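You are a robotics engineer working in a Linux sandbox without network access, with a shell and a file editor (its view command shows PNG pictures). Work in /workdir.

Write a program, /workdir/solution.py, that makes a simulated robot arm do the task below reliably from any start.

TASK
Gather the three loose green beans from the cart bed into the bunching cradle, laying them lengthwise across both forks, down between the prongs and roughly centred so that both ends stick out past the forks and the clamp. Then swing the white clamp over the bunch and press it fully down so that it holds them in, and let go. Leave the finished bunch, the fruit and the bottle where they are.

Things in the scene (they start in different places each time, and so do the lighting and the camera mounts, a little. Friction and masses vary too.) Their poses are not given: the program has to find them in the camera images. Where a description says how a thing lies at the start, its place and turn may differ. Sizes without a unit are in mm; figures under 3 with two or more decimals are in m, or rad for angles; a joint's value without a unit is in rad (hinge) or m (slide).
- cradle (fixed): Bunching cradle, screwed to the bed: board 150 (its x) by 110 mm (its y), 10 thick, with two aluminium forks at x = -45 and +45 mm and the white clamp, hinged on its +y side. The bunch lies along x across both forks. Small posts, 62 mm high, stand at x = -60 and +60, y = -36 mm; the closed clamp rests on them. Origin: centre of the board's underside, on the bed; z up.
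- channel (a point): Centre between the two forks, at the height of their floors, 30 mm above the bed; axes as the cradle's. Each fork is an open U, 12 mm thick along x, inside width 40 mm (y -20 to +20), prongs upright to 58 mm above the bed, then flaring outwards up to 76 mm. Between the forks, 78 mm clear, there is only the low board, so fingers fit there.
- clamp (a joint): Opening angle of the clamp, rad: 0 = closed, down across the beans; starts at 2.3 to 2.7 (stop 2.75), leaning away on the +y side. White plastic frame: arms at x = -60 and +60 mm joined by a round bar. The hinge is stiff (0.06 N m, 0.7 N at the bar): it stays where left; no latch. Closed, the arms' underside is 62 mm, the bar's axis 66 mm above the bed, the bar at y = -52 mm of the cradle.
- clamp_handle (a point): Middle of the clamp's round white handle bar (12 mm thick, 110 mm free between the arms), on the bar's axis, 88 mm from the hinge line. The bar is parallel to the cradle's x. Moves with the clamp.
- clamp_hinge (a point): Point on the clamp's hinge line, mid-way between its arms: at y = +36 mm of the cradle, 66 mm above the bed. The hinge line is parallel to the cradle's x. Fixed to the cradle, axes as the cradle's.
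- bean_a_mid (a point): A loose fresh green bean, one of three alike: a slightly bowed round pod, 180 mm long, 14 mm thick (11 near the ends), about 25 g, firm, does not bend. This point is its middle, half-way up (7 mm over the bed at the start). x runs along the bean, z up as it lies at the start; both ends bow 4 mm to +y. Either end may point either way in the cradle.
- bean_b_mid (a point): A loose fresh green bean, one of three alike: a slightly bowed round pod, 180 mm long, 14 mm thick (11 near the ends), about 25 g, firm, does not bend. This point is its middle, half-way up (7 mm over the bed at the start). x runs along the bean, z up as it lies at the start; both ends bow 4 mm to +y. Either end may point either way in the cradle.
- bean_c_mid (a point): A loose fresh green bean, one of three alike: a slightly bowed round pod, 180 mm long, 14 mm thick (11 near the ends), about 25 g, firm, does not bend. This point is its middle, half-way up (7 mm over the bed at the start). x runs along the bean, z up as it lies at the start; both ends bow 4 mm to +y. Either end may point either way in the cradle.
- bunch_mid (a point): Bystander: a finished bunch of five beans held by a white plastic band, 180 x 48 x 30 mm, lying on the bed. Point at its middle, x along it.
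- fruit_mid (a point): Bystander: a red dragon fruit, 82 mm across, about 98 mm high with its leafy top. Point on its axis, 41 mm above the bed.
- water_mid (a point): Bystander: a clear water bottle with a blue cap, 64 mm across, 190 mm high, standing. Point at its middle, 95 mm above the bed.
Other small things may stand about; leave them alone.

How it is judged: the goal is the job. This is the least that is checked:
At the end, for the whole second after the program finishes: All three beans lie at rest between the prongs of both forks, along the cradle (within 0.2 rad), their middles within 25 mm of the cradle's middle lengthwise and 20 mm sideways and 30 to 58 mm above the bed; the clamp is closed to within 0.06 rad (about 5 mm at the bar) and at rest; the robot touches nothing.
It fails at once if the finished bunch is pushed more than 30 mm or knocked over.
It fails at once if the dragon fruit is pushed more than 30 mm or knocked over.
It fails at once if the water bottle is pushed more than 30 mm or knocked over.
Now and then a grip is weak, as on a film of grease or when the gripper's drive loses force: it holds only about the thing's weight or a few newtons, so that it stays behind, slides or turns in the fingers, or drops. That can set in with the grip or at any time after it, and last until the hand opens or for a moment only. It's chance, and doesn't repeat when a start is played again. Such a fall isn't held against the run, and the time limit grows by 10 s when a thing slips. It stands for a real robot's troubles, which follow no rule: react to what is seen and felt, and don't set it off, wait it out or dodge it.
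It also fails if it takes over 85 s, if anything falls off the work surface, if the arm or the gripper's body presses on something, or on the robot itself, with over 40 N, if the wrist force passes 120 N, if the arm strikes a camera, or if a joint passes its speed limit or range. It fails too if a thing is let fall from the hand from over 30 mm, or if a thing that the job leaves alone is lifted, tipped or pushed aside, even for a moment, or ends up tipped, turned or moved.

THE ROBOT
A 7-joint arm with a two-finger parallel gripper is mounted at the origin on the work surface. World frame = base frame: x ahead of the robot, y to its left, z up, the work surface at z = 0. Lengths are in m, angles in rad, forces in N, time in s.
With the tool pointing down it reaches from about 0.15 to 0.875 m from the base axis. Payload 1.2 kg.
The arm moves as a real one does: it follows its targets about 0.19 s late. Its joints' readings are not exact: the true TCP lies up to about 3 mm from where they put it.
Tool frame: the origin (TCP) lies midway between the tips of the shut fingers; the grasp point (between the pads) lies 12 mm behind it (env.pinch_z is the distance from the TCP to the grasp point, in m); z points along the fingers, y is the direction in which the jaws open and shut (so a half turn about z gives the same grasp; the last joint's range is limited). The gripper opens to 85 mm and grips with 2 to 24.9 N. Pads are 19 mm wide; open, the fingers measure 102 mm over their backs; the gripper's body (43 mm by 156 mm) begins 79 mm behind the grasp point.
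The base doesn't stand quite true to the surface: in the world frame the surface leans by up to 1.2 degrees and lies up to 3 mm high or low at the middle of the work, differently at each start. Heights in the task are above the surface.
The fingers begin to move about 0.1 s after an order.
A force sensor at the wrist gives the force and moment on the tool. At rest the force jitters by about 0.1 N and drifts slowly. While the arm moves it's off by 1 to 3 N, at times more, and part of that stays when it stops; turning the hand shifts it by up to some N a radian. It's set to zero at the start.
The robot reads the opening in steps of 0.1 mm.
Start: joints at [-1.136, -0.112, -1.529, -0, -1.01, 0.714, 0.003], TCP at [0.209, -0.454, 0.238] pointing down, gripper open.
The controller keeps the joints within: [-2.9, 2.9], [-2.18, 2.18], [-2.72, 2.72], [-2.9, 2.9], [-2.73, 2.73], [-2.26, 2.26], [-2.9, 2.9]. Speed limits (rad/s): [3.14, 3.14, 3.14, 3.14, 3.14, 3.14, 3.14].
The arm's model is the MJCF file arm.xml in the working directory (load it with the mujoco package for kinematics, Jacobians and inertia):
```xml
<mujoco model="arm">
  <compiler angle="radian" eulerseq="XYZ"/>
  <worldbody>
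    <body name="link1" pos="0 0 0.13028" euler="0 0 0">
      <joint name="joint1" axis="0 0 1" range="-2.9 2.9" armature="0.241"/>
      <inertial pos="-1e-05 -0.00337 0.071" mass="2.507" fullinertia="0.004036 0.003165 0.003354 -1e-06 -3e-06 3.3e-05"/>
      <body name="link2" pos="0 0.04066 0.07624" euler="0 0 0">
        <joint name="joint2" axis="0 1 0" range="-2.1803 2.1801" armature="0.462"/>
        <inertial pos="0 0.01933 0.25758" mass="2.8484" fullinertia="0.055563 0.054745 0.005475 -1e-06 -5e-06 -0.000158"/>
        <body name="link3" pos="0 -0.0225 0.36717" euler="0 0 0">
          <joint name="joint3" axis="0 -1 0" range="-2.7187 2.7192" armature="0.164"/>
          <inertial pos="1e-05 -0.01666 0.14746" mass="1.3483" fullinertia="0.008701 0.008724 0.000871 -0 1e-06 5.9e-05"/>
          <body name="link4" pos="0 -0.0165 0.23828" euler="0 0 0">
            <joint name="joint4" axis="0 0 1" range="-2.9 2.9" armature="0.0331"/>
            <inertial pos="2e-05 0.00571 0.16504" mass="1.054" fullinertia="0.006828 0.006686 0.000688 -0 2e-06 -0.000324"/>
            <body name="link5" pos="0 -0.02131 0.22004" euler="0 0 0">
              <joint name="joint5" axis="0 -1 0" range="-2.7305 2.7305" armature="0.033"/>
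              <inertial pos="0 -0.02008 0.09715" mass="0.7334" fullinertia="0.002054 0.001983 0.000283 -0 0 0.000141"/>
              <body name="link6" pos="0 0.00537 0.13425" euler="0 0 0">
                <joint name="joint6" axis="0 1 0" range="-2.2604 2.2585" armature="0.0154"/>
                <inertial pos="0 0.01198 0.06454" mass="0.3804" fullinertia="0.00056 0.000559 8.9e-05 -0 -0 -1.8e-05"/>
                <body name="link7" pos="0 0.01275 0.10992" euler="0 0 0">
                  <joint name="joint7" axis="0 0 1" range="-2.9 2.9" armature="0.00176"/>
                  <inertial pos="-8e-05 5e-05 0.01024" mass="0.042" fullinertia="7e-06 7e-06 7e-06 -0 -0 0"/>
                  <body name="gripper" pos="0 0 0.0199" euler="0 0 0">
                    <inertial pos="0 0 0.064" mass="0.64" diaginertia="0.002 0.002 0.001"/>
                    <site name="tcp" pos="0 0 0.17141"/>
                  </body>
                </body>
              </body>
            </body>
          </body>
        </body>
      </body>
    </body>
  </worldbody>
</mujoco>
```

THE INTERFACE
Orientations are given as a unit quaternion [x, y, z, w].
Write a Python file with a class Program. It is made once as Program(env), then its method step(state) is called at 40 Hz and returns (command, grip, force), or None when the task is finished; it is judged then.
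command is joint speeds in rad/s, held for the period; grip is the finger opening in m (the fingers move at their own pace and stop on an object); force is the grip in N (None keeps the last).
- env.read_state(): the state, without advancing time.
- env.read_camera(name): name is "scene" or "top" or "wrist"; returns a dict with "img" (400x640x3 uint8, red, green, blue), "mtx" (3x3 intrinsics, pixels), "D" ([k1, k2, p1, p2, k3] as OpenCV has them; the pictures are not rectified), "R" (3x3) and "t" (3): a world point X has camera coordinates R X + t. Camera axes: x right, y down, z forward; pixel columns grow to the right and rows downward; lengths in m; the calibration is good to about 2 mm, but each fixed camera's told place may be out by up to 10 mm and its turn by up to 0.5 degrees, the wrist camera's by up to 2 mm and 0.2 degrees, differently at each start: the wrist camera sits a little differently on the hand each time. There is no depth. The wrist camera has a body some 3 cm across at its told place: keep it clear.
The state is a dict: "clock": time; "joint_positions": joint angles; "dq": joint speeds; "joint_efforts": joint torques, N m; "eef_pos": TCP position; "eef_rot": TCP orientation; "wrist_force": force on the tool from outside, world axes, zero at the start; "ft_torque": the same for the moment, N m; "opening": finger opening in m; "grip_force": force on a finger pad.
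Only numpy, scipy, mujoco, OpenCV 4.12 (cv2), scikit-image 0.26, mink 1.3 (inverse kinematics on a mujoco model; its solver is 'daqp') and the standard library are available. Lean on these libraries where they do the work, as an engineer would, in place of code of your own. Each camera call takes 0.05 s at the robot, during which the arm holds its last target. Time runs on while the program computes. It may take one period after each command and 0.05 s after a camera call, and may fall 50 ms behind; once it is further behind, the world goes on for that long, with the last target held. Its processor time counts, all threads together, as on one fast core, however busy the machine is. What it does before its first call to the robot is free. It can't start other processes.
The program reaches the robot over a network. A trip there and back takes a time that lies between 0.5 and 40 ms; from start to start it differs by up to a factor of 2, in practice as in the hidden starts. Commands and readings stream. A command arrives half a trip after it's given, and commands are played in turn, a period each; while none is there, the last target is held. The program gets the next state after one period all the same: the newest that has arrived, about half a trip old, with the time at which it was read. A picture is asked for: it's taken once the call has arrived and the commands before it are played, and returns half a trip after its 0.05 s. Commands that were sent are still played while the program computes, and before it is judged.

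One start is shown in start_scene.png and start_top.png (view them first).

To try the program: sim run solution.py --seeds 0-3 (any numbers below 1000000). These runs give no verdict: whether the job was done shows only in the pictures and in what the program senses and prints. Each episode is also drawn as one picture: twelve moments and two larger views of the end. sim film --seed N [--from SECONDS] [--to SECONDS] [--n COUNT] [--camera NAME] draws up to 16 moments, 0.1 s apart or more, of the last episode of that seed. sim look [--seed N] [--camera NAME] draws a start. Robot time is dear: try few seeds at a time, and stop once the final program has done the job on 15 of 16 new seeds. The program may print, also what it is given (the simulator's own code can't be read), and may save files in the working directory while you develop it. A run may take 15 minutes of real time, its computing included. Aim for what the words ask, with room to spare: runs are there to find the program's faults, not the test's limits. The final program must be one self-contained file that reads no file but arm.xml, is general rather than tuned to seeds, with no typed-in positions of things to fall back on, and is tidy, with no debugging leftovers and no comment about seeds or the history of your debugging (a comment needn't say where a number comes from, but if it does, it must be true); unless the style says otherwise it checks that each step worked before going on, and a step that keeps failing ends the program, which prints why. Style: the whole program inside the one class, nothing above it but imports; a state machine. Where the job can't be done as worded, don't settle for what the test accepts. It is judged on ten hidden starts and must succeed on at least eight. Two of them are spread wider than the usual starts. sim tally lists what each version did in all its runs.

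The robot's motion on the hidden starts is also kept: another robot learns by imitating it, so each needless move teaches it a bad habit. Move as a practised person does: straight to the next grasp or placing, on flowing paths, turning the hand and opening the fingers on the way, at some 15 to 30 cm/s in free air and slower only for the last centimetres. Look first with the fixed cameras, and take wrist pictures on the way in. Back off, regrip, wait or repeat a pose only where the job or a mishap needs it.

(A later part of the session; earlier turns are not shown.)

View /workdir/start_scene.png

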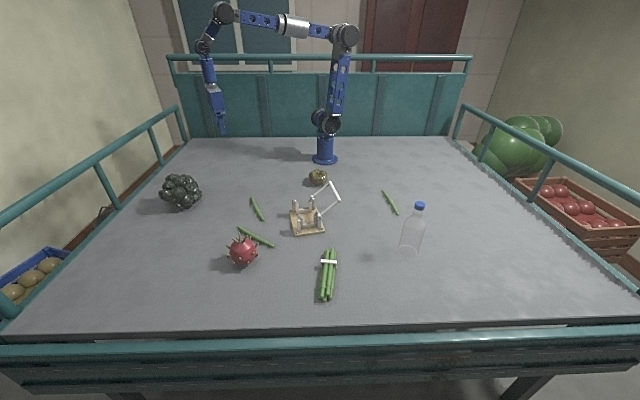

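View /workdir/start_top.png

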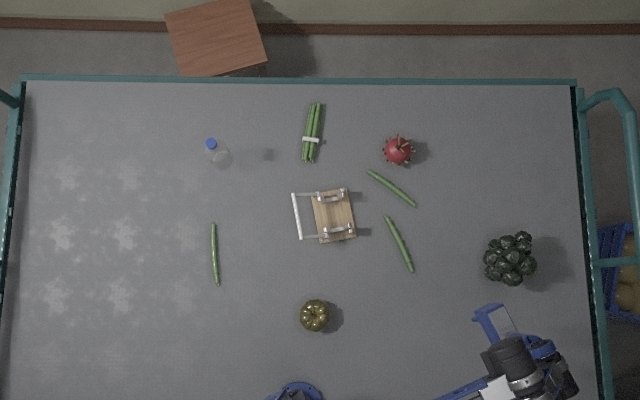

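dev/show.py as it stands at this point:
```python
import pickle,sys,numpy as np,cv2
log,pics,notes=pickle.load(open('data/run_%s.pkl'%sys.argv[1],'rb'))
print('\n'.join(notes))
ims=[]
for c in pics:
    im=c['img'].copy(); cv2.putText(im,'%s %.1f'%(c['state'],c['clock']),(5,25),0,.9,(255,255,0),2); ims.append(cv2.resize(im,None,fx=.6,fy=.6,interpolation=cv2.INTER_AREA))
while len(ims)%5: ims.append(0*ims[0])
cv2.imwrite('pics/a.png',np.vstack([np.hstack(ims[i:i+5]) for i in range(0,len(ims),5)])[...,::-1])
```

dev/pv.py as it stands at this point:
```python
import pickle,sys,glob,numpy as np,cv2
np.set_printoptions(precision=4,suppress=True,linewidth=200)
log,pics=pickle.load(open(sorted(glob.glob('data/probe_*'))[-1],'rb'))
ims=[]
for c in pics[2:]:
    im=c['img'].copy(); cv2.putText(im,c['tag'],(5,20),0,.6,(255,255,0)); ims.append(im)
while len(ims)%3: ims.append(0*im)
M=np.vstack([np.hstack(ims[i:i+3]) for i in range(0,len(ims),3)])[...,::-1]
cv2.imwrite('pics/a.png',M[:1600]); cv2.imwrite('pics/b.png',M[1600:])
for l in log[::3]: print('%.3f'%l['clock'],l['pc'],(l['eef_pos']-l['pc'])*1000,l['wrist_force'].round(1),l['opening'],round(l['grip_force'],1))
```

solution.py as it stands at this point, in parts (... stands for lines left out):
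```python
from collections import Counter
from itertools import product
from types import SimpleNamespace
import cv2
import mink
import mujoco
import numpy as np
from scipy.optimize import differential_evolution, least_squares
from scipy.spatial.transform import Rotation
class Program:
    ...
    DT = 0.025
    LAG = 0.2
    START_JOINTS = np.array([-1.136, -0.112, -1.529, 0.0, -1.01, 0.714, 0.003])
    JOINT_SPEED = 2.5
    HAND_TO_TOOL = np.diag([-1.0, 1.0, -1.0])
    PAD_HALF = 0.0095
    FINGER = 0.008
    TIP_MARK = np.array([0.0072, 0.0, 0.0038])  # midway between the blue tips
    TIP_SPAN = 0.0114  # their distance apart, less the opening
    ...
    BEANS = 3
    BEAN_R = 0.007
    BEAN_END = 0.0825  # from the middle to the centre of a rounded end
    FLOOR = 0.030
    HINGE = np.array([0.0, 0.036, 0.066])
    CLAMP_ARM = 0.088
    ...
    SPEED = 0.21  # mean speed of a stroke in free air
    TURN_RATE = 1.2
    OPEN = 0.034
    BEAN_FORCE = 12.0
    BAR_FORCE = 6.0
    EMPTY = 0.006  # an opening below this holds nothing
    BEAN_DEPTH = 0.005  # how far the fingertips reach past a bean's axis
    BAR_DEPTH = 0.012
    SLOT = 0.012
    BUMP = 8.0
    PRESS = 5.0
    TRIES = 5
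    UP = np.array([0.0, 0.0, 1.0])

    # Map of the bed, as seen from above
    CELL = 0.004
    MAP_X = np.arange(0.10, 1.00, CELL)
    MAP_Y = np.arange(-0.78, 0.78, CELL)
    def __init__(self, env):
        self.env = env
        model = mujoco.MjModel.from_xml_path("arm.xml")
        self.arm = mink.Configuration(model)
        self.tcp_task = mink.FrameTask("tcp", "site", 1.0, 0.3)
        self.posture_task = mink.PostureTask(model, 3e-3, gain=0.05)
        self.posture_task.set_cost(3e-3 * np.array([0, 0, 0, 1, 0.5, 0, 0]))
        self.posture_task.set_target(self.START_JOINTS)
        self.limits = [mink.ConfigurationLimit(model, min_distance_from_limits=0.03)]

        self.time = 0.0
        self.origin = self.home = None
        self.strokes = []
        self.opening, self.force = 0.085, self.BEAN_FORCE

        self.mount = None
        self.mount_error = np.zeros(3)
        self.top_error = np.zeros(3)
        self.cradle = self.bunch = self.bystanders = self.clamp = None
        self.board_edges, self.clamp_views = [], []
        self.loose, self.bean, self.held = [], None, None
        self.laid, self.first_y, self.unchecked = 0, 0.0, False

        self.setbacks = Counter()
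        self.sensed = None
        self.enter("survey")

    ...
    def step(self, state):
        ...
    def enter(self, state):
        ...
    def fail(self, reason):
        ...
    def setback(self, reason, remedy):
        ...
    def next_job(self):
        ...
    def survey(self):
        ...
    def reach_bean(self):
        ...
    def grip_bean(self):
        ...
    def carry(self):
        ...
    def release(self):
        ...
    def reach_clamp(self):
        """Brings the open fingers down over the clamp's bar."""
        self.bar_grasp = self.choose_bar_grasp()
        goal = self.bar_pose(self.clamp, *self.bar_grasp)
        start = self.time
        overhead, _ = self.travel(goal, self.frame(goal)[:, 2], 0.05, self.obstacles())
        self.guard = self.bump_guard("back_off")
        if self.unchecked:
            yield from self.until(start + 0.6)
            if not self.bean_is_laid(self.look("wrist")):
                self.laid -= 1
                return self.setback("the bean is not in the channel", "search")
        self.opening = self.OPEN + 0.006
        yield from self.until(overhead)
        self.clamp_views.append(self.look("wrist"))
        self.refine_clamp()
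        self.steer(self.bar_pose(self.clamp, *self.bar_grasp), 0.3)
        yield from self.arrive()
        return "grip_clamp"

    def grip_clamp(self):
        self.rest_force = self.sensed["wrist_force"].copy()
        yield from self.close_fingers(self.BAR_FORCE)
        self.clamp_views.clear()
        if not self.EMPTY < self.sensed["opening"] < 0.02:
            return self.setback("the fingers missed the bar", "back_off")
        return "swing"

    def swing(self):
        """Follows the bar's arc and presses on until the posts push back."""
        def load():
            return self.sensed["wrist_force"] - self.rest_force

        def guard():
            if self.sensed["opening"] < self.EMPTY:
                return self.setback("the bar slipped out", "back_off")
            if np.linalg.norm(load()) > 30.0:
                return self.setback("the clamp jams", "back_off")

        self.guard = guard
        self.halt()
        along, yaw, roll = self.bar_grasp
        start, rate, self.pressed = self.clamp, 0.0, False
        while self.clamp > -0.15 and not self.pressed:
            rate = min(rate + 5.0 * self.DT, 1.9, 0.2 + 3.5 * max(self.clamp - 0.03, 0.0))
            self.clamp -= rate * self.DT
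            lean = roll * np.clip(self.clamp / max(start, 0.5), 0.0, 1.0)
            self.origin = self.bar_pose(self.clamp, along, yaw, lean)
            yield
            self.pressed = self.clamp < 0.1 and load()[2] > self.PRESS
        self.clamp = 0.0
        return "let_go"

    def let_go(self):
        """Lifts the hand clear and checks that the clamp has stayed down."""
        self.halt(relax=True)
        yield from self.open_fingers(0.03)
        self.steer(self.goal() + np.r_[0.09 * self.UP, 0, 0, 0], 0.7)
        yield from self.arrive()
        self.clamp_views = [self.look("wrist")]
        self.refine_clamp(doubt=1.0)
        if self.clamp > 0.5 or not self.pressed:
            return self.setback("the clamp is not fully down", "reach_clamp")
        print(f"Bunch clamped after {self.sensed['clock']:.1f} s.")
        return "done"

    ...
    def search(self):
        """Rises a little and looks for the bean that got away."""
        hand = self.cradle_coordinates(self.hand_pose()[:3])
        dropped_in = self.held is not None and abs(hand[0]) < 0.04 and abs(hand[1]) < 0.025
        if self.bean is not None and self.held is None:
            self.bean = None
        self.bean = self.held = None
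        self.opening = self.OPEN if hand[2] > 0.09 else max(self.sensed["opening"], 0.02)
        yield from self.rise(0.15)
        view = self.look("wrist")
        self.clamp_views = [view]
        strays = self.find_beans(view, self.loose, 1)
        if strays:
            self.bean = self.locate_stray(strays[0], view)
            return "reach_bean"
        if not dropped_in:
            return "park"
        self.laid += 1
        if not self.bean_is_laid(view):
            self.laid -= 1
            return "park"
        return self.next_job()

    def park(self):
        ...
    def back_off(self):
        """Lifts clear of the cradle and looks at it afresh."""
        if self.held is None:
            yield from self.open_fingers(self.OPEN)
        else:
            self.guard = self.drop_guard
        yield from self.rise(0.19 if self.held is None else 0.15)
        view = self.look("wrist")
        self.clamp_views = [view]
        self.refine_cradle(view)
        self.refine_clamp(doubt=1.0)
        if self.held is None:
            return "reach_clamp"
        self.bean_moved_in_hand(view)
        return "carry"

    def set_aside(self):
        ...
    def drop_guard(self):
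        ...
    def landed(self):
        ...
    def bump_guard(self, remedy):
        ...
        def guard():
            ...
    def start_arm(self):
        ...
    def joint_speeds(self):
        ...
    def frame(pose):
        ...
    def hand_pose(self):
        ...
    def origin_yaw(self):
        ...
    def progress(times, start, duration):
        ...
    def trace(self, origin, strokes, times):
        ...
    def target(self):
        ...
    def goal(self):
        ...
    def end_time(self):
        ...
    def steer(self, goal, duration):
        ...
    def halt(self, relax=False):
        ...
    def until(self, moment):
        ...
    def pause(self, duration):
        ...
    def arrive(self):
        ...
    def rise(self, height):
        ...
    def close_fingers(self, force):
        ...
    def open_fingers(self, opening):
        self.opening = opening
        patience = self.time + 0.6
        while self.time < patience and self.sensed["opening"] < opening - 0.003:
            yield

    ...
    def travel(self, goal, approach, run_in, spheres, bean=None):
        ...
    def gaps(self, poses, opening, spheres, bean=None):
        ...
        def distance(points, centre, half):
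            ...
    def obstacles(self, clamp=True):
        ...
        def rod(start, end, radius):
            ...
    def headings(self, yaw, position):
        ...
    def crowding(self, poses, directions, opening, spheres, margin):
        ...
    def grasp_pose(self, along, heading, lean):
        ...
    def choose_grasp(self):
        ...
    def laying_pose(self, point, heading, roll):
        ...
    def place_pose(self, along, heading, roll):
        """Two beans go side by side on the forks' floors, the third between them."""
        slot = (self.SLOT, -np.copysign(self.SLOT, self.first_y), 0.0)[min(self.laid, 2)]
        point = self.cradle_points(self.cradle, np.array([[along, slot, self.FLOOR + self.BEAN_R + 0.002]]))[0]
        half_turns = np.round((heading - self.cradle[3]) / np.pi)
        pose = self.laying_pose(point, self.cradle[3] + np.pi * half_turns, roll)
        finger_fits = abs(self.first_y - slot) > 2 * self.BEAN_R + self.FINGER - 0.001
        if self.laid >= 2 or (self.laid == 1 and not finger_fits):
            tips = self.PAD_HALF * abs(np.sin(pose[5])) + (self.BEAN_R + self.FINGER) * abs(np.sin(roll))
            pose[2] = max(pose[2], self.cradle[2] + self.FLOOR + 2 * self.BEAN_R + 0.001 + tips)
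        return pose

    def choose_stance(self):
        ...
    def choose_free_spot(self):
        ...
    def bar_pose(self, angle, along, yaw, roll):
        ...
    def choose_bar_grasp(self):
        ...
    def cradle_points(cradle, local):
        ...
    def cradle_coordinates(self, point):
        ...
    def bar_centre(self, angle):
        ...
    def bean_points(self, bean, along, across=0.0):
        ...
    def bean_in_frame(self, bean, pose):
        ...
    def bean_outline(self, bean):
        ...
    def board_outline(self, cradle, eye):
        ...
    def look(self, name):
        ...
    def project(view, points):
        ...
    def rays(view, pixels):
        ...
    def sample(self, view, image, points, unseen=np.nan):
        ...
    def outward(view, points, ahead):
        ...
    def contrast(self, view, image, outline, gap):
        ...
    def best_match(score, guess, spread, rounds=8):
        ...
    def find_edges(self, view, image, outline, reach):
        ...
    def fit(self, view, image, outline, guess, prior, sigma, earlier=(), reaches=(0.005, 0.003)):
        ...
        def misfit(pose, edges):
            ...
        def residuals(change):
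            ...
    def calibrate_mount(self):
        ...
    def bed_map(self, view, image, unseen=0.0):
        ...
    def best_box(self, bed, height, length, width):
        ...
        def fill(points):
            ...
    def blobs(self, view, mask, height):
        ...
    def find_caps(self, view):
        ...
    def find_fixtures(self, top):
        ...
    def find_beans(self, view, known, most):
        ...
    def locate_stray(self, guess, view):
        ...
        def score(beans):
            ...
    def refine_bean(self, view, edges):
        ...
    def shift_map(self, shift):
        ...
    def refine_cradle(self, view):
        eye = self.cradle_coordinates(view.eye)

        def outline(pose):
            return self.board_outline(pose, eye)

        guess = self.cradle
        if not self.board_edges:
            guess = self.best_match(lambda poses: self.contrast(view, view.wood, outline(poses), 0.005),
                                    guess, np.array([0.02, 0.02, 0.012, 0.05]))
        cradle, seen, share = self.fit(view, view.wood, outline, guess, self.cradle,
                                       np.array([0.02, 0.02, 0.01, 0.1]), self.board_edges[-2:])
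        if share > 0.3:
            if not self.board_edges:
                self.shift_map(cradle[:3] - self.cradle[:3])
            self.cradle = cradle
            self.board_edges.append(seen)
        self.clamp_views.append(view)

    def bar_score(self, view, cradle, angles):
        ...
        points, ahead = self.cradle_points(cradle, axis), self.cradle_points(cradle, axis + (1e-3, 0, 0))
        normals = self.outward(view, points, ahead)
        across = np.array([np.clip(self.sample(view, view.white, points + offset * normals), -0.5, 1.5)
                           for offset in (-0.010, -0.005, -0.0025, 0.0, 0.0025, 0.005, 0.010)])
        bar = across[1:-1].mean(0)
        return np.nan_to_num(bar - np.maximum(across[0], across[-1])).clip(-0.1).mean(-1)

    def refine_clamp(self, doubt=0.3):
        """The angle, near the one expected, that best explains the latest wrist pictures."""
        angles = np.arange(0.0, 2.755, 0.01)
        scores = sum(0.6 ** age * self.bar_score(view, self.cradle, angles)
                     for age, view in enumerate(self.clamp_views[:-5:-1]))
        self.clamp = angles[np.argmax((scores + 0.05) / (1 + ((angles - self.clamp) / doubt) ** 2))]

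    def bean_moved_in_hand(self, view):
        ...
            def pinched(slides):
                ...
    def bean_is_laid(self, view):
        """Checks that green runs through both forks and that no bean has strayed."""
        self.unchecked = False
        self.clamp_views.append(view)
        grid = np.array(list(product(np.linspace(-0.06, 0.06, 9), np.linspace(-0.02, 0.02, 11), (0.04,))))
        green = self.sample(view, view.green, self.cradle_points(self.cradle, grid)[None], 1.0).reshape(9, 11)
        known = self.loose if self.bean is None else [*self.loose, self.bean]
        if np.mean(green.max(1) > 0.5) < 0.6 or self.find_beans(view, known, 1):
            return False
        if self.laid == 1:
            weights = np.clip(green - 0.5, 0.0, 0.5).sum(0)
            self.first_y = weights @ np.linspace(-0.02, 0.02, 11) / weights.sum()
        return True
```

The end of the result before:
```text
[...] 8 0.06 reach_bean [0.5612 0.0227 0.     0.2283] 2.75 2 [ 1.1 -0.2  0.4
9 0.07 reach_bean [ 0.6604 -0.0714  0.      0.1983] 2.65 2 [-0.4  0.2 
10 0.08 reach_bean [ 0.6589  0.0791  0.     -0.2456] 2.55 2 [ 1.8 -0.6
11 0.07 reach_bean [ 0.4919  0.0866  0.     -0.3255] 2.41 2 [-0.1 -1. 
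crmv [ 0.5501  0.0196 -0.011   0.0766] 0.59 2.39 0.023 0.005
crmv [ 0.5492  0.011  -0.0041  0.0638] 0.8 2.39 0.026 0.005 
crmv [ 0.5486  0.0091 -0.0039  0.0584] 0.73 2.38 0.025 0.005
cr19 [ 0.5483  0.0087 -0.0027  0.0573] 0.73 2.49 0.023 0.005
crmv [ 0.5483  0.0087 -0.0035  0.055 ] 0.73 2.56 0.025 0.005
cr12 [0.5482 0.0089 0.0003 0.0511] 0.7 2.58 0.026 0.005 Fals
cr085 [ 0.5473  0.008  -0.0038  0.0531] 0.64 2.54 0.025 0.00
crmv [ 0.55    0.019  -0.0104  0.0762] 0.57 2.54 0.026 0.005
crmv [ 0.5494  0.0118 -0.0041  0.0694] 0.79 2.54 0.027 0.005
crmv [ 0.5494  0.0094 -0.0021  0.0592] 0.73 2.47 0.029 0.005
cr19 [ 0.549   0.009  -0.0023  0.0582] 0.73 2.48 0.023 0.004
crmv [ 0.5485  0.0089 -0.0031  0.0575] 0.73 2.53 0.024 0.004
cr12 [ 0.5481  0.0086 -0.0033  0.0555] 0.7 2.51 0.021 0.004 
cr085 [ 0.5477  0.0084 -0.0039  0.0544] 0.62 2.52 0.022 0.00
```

```bash
cd /workdir; python - <<'E'
s=open('solution.py').read()
def rep(a,b,n=1):
    global s
    assert s.count(a)==n,(a,s.count(a)); s=s.replace(a,b)
rep("        self.board_edges, self.clamp_views = [], []\n","        self.board_edges = []\n")
rep('''        self.clamp_views.append(self.look("wrist"))
        self.refine_clamp()
''','''        self.refine_clamp(self.look("wrist"), doubt=0.3)
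''')
rep("        self.clamp_views.clear()\n","")
rep('''        self.clamp_views = [self.look("wrist")]
        self.refine_clamp(doubt=1.0)
''','''        self.refine_clamp(self.look("wrist"), doubt=1.0)
''')
rep("        self.clamp_views = [view]\n","",2)
rep("        self.clamp_views.append(view)\n","",2)
rep('''        self.refine_clamp(doubt=1.0)
        if self.held is None:
''','''        if self.held is None:
            self.refine_clamp(view, doubt=1.0)
''')
rep('''self, doubt=0.3):
        """The angle, near the one expected, that best explains the latest wrist pictures."""''','''self, view, doubt):
        """The angle, near the one expected, that best explains the picture."""''')
rep('''        scores = sum(0.6 ** age * self.bar_score(view, self.cradle, angles)
                     for age, view in enumerate(self.clamp_views[:-5:-1]))
''','''        scores = self.bar_score(view, self.cradle, angles)
''')
open('solution.py','w').write(s)
E
sim run dev/dbg.py --seeds 3
```

```text
seed 3: ran (25.53 s, 0.05 s of it while the program computed)
  peaks (forces smoothed over 0.04 s; joint_speed as a share of its limit): {'wrist_N': 8.08, 'joint_speed': 0.31}
  printed:
    Bunch clamped after 24.1 s.
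    /workdir/data/run_5184.pkl
seed 3 drawn, picture: /workdir/pics/film_15_3.png
1 run
```

```bash
cd /workdir; python dev/show.py 5184; cat > dev/plot.py <<'E'
import pickle,sys,numpy as np,cv2
log,pics,notes=pickle.load(open('data/run_%s.pkl'%sys.argv[1],'rb'))
t=np.array([l['clock'] for l in log]); P=np.array([l['eef_pos'] for l in log]); F=np.array([l['wrist_force'] for l in log])
v=np.r_[0,np.linalg.norm(np.diff(P,axis=0),axis=1)/np.maximum(np.diff(t),1e-3)]
W=1900; im=np.full((1000,W,3),255,'u1'); X=t/t[-1]*(W-60)+50
def pl(y,row,lo,hi,col,name=None):
    Y=row*250+240-(np.array(y)-lo)/(hi-lo)*230; cv2.polylines(im,[np.c_[X,Y].astype('i4')],False,col,1,cv2.LINE_AA)
    if name:
        for g in np.linspace(lo,hi,5):
            yy=int(row*250+240-(g-lo)/(hi-lo)*230); cv2.line(im,(50,yy),(W,yy),(220,220,220)); cv2.putText(im,'%.3g'%g,(2,yy+4),0,.4,(0,0,0))
        cv2.putText(im,name,(60,row*250+25),0,.5,(0,0,0))
pl(v,0,0,.4,(0,0,0),'speed'); pl(P[:,2],1,0,.24,(0,0,0),'z'); pl([l['opening'] for l in log],1,0,.24,(0,150,0))
for j,c in enumerate([(0,0,255),(0,160,0),(255,0,0)]): pl(F[:,j],2,-10,10,c,'F')
for j,c in enumerate([(0,0,255),(0,160,0),(255,0,0),(0,0,0),(200,0,200),(200,200,0),(0,150,250)]): pl([l['joint_positions'][j] for l in log],3,-3,3,c,'q')
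for k in range(1,len(log)):
    if log[k]['state']!=log[k-1]['state']: cv2.line(im,(int(X[k]),0),(int(X[k]),1000),(180,180,180)); cv2.putText(im,log[k]['state'][:7],(int(X[k]),260+(k%3)*14),0,.4,(0,0,200))
cv2.imwrite('pics/b.png',im)
E
python dev/plot.py 5184
```

View /workdir/pics/a.png

View /workdir/pics/b.png

View /workdir/pics/film_15_3.png

```text
0.00 -> reach_bean err [ 0.3  3.4 -5.2] F [0. 0. 0.] op 84.6
0.00   grasp [ 0.     -0.9163  0.    ]
1.86   bean True [ 0.5295 -0.4254  0.0024 -0.892   0.0002 -0.004 ] z 0.101
2.28   bean True [ 0.5293 -0.4254  0.0025 -0.8926  0.0001 -0.004 ] z 0.051
2.79 -> grip_bean err [-0.2 -0.2  2.8] F [-0.1 -0.7 -0.2] op 33.9
3.12 -> carry err [-0.4  1.3 -1.6] F [0.1 0.7 1.1] op 13.6
3.12   stance [0.    0.081 0.12 ]
5.19   cradle 1 [ 0.5483  0.0075 -0.0022  0.0581] at [-0.005  -0.0375  0.1166]
5.19   held False [ 0.0013  0.      0.0066  0.     -0.0017 -0.004 ] [ 0.0012  0.0002  0.0057 -0.0034 -0.0009 -0.0038]
5.72   cradle 2 [ 0.5479  0.0077 -0.0031  0.054 ] at [-0.0008  0.0131  0.0916]
5.72   held False [ 0.0012  0.0002  0.0057 -0.0034 -0.0009 -0.0038] [ 0.0013  0.0003  0.0046 -0.0042  0.0003 -0.0038]
6.32 -> release err [-0.5  0.2  2.2] F [-1.2  0.1 -0.8] op 13.6
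6.49 -> reach_bean err [0.2 0.3 0.2] F [-0.9 -0.2 -0. ] op 16.0
6.49   grasp [ 0.     -0.8508  0.    ]
7.09   laid True 0.0136
7.67   bean True [ 0.4911 -0.1505  0.0028 -0.8667  0.0002 -0.0037] z 0.092
8.12   bean True [ 0.4912 -0.1504  0.0028 -0.8652  0.0004 -0.0039] z 0.046
8.63 -> grip_bean err [0.1 1.7 2.3] F [-0.5  0.  -0.3] op 33.9
8.96 -> carry err [-0.2  0.5 -0.6] F [-0.1 -0.2 -0.1] op 13.6
8.96   stance [0.    0.054 0.   ]
10.18   cradle 3 [ 0.5478  0.0079 -0.0035  0.0544] at [-0.0051 -0.0215  0.1011]
10.18   held False [ 0.0006  0.      0.0056  0.     -0.0005 -0.0039] [ 0.0008  0.0002  0.0045 -0.002   0.0007 -0.0037]
10.88 -> release err [-0.4 -0.2  2.4] F [-0.9  0.1 -1.2] op 13.6
11.06 -> reach_bean err [ 0.5 -0.1  0.3] F [-1.   0.   0.1] op 16.0
11.06   grasp [ 0.     -0.5236  0.    ]
11.66   laid True 0.0136
13.48   bean True [ 0.4228  0.4349  0.0031 -0.5249  0.0002  0.0036] z 0.137
14.07   bean True [ 0.4228  0.4344  0.0042 -0.5268 -0.0002  0.0035] z 0.05
14.57 -> grip_bean err [0.  0.1 2.7] F [-0.5 -0.7 -0.3] op 33.9
14.89 -> carry err [ 0.8  1.6 -0.6] F [-0.3  0.8  1.7] op 13.6
14.89   stance [0.     0.0544 0.    ]
17.42   cradle 4 [ 0.5477  0.0081 -0.0036  0.0533] at [0.0006 0.0051 0.1518]
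17.42   held False [0.0001 0.     0.0056 0.     0.0009 0.0035] [ 0.0006  0.0004  0.0054  0.0047 -0.0014  0.0034]
18.27 -> release err [0.  2.1 1.7] F [-0.4  0.5 -0.9] op 13.6
18.44 -> reach_clamp err [0.4 1.2 0.8] F [-1.   0.8  4.1] op 16.0
18.44   bar [0.     0.0533 0.    ]
19.07   laid True 0.0136
19.45   clamp 2.39 2.40
20.07 -> grip_clamp err [-0.2  0.2  2.6] F [-0.9  0.1 -0.8] op 40.0
20.48 -> swing err [ 0.2 -3.6 -0.8] F [-0.6 -1.  -2.7] op 11.8
22.93 -> let_go err [ 2.1 -1.3  3.8] F [ 3.1 -0.6  5.3] op 11.8
24.15   clamp 0.00 0.00
24.15 -> done err [-0.   0.1 -2.5] F [-1.1 -0.1 -0.4] op 30.0
```

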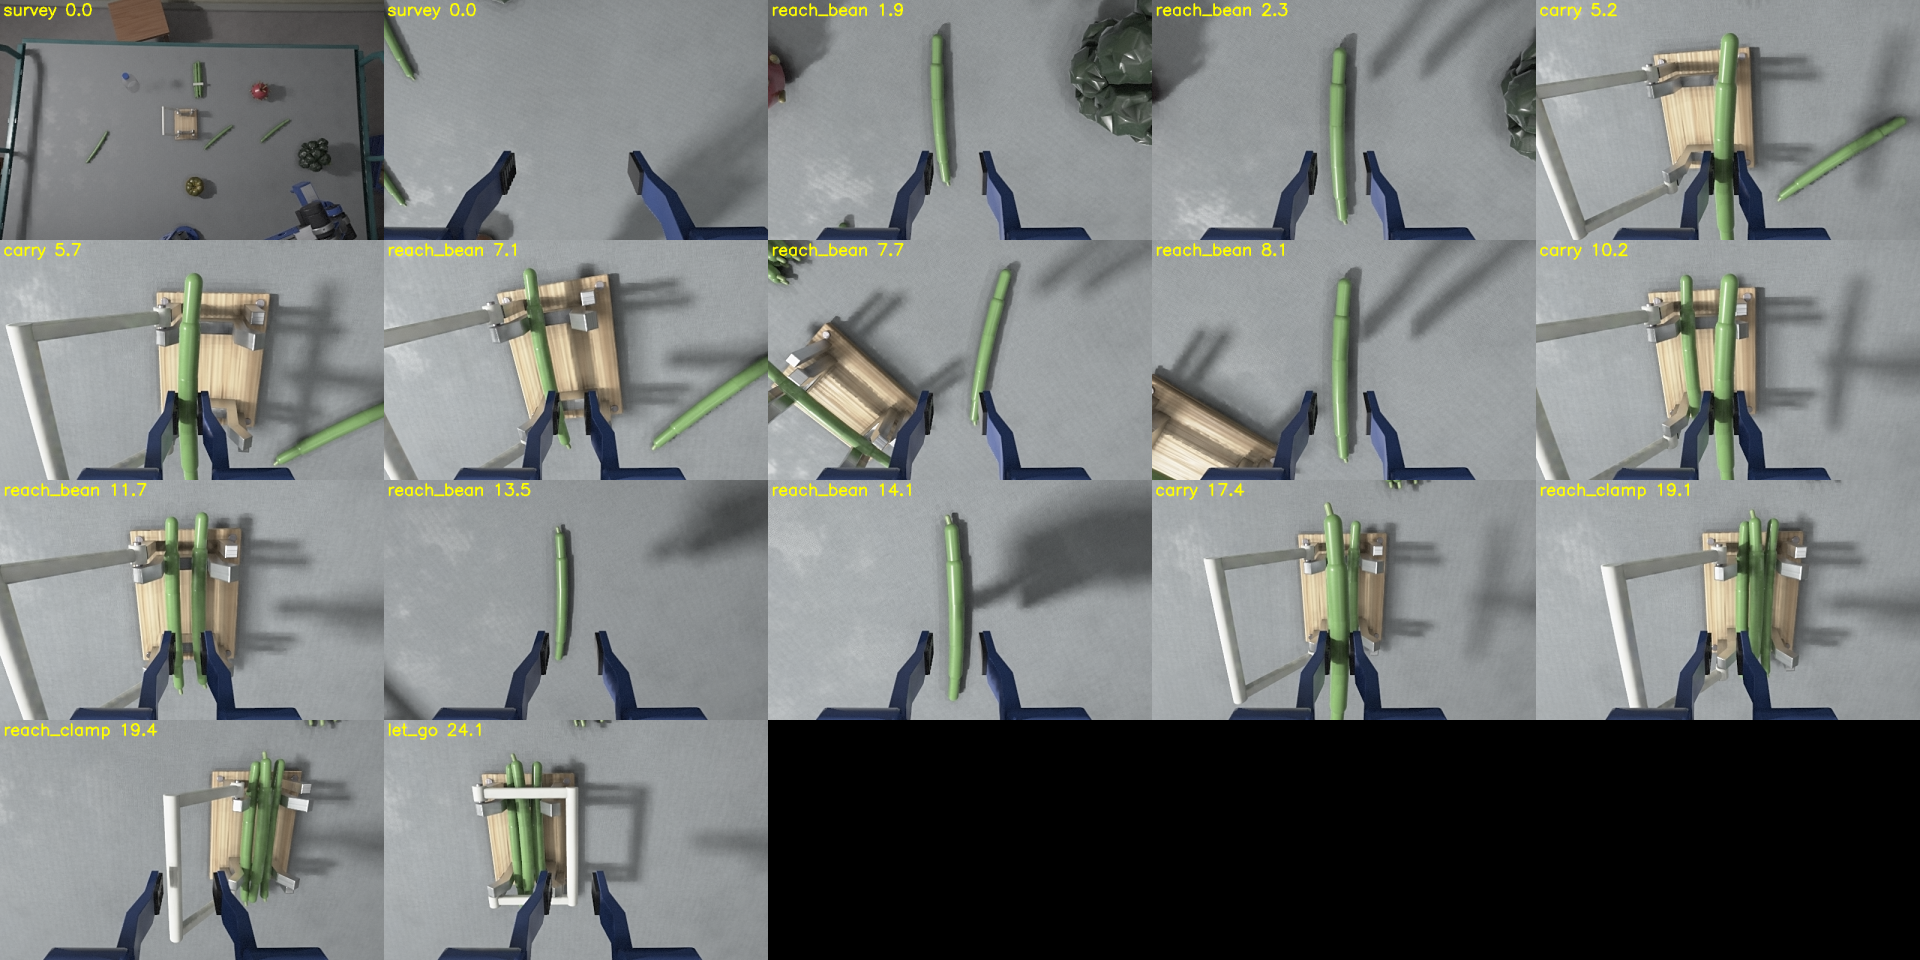

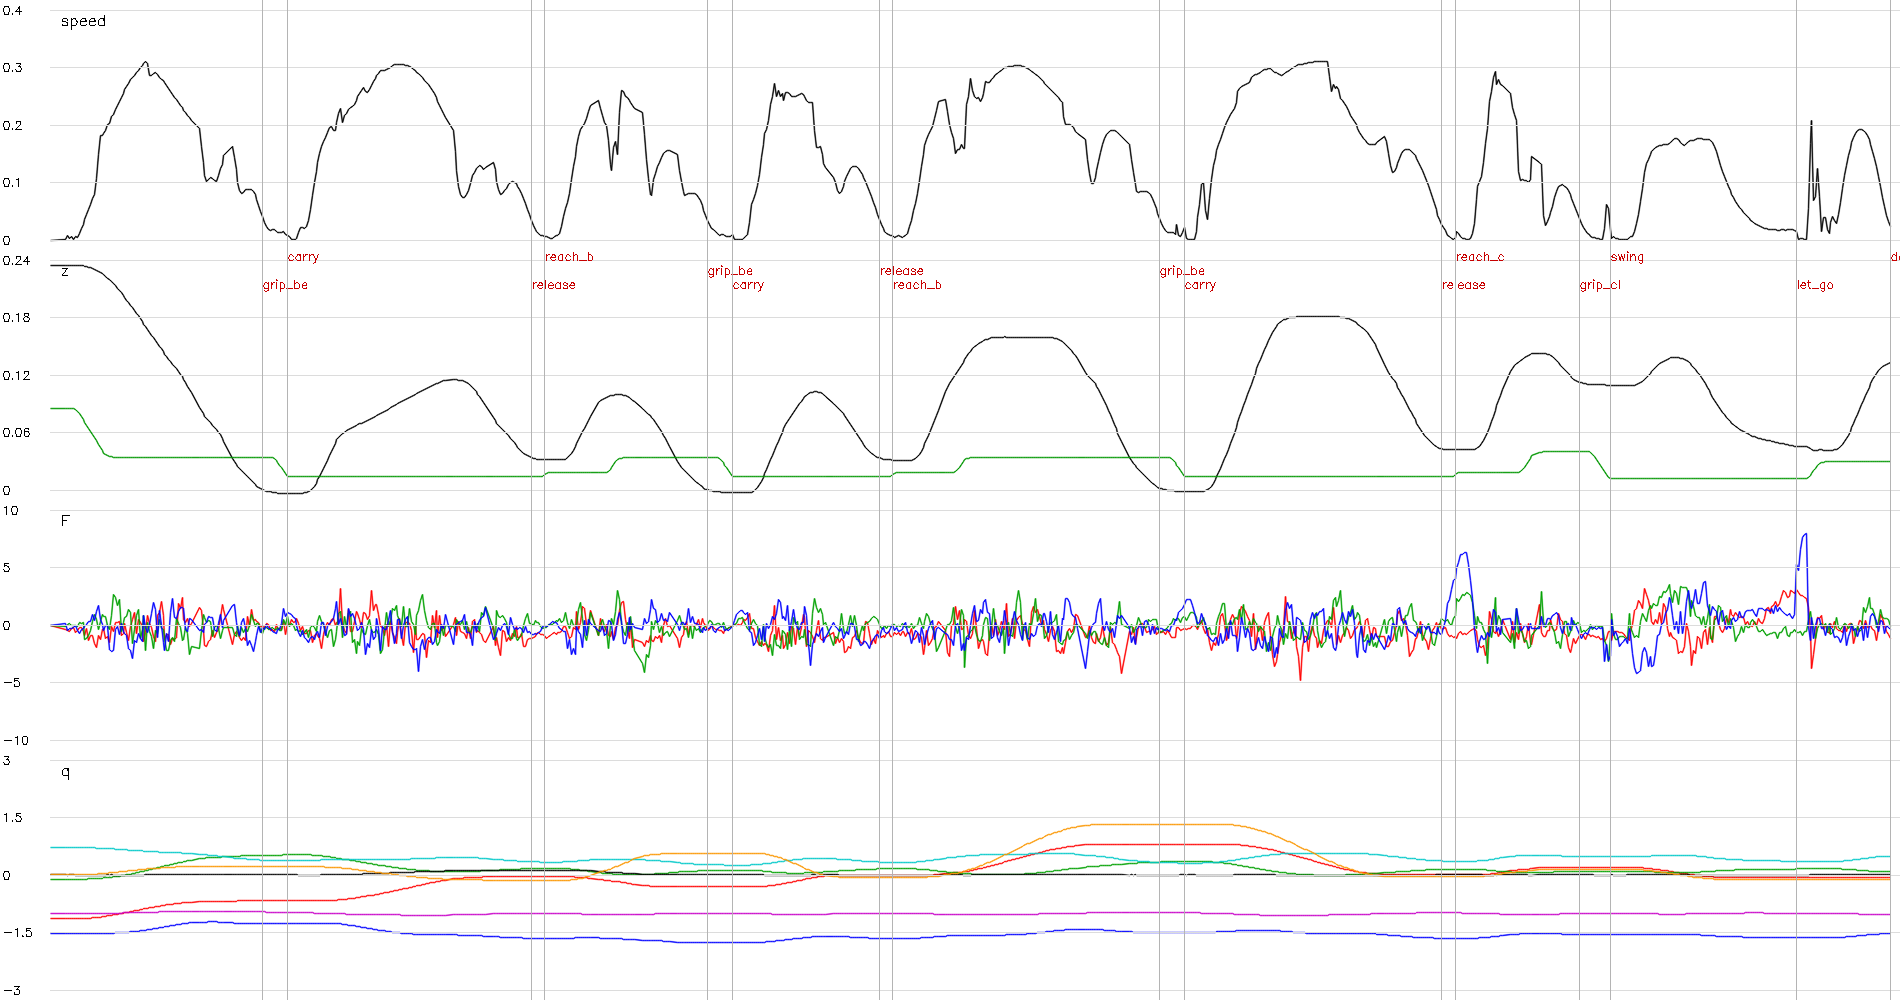

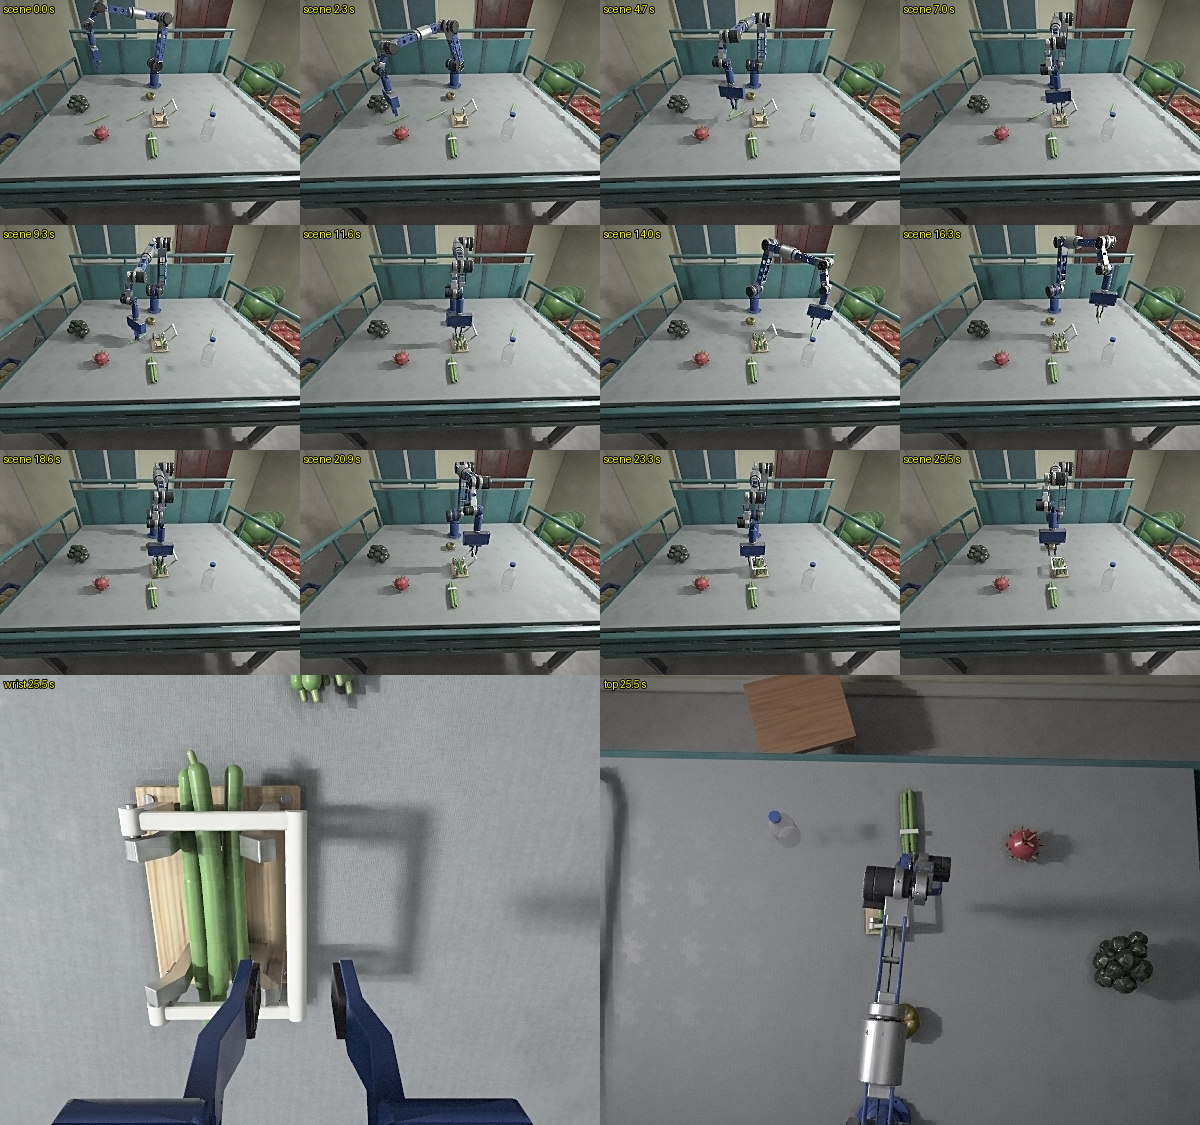

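```bash
cd /workdir; cat > dev/rep.py <<'E'
s=open('/workdir/solution.py').read()
def rep(a,b,n=1):
    global s
    assert s.count(a)==n,(a,s.count(a)); s=s.replace(a,b); open('/workdir/solution.py','w').write(s)
E
python - <<'E'
import sys; sys.path.insert(0,'dev')
from rep import rep
rep("2 * self.BEAN_R + 0.001 + tips","2 * self.BEAN_R + 0.003 + tips")
rep("self.clamp > -0.15 and","self.clamp > -0.22 and")
rep("0.2 + 3.5 * max(self.clamp - 0.03, 0.0)","0.2 + 3.5 * max(self.clamp, 0.0)")
rep("PRESS = 5.0","PRESS = 4.5")
rep('''        self.opening = opening
        patience = self.time + 0.6
        while self.time < patience and self.sensed["opening"] < opening - 0.003:
''','''        """Waits only until the pads have come free."""
        self.opening, free = opening, min(self.sensed["opening"] + 0.002, opening - 0.002)
        patience = self.time + 0.6
        while self.time < patience and self.sensed["opening"] < free:
''')
E
sim run dev/dbg.py --seeds 115,11,7,112
```

```text
seed 115: ran (29.12 s, 0.07 s of it while the program computed)
  peaks (forces smoothed over 0.04 s; joint_speed as a share of its limit): {'wrist_N': 8.37, 'joint_speed': 0.5}
  printed:
    Bunch clamped after 27.7 s.
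    /workdir/data/run_6390.pkl
seed 11: ran (33.67 s, 0.05 s of it while the program computed)
  peaks (forces smoothed over 0.04 s; joint_speed as a share of its limit): {'wrist_N': 9.45, 'joint_speed': 0.67}
  printed:
    3.0 s, carry: the bean slipped out
    Bunch clamped after 32.3 s.
    /workdir/data/run_6388.pkl
seed 7: ran (26.78 s, 0.06 s of it while the program computed)
  peaks (forces smoothed over 0.04 s; joint_speed as a share of its limit): {'wrist_N': 7.93, 'joint_speed': 0.22}
  printed:
    Bunch clamped after 25.4 s.
    /workdir/data/run_6389.pkl
seed 112: ran (25.86 s, 0.08 s of it while the program computed)
  peaks (forces smoothed over 0.04 s; joint_speed as a share of its limit): {'wrist_N': 7.54, 'joint_speed': 0.38}
  printed:
    Bunch clamped after 24.5 s.
    /workdir/data/run_6386.pkl
seed 7 drawn, picture: /workdir/pics/film_19_7.png
seed 11 drawn, picture: /workdir/pics/film_19_11.png
seed 112 drawn, picture: /workdir/pics/film_19_112.png
seed 115 drawn, picture: /workdir/pics/film_19_115.png
4 run
```

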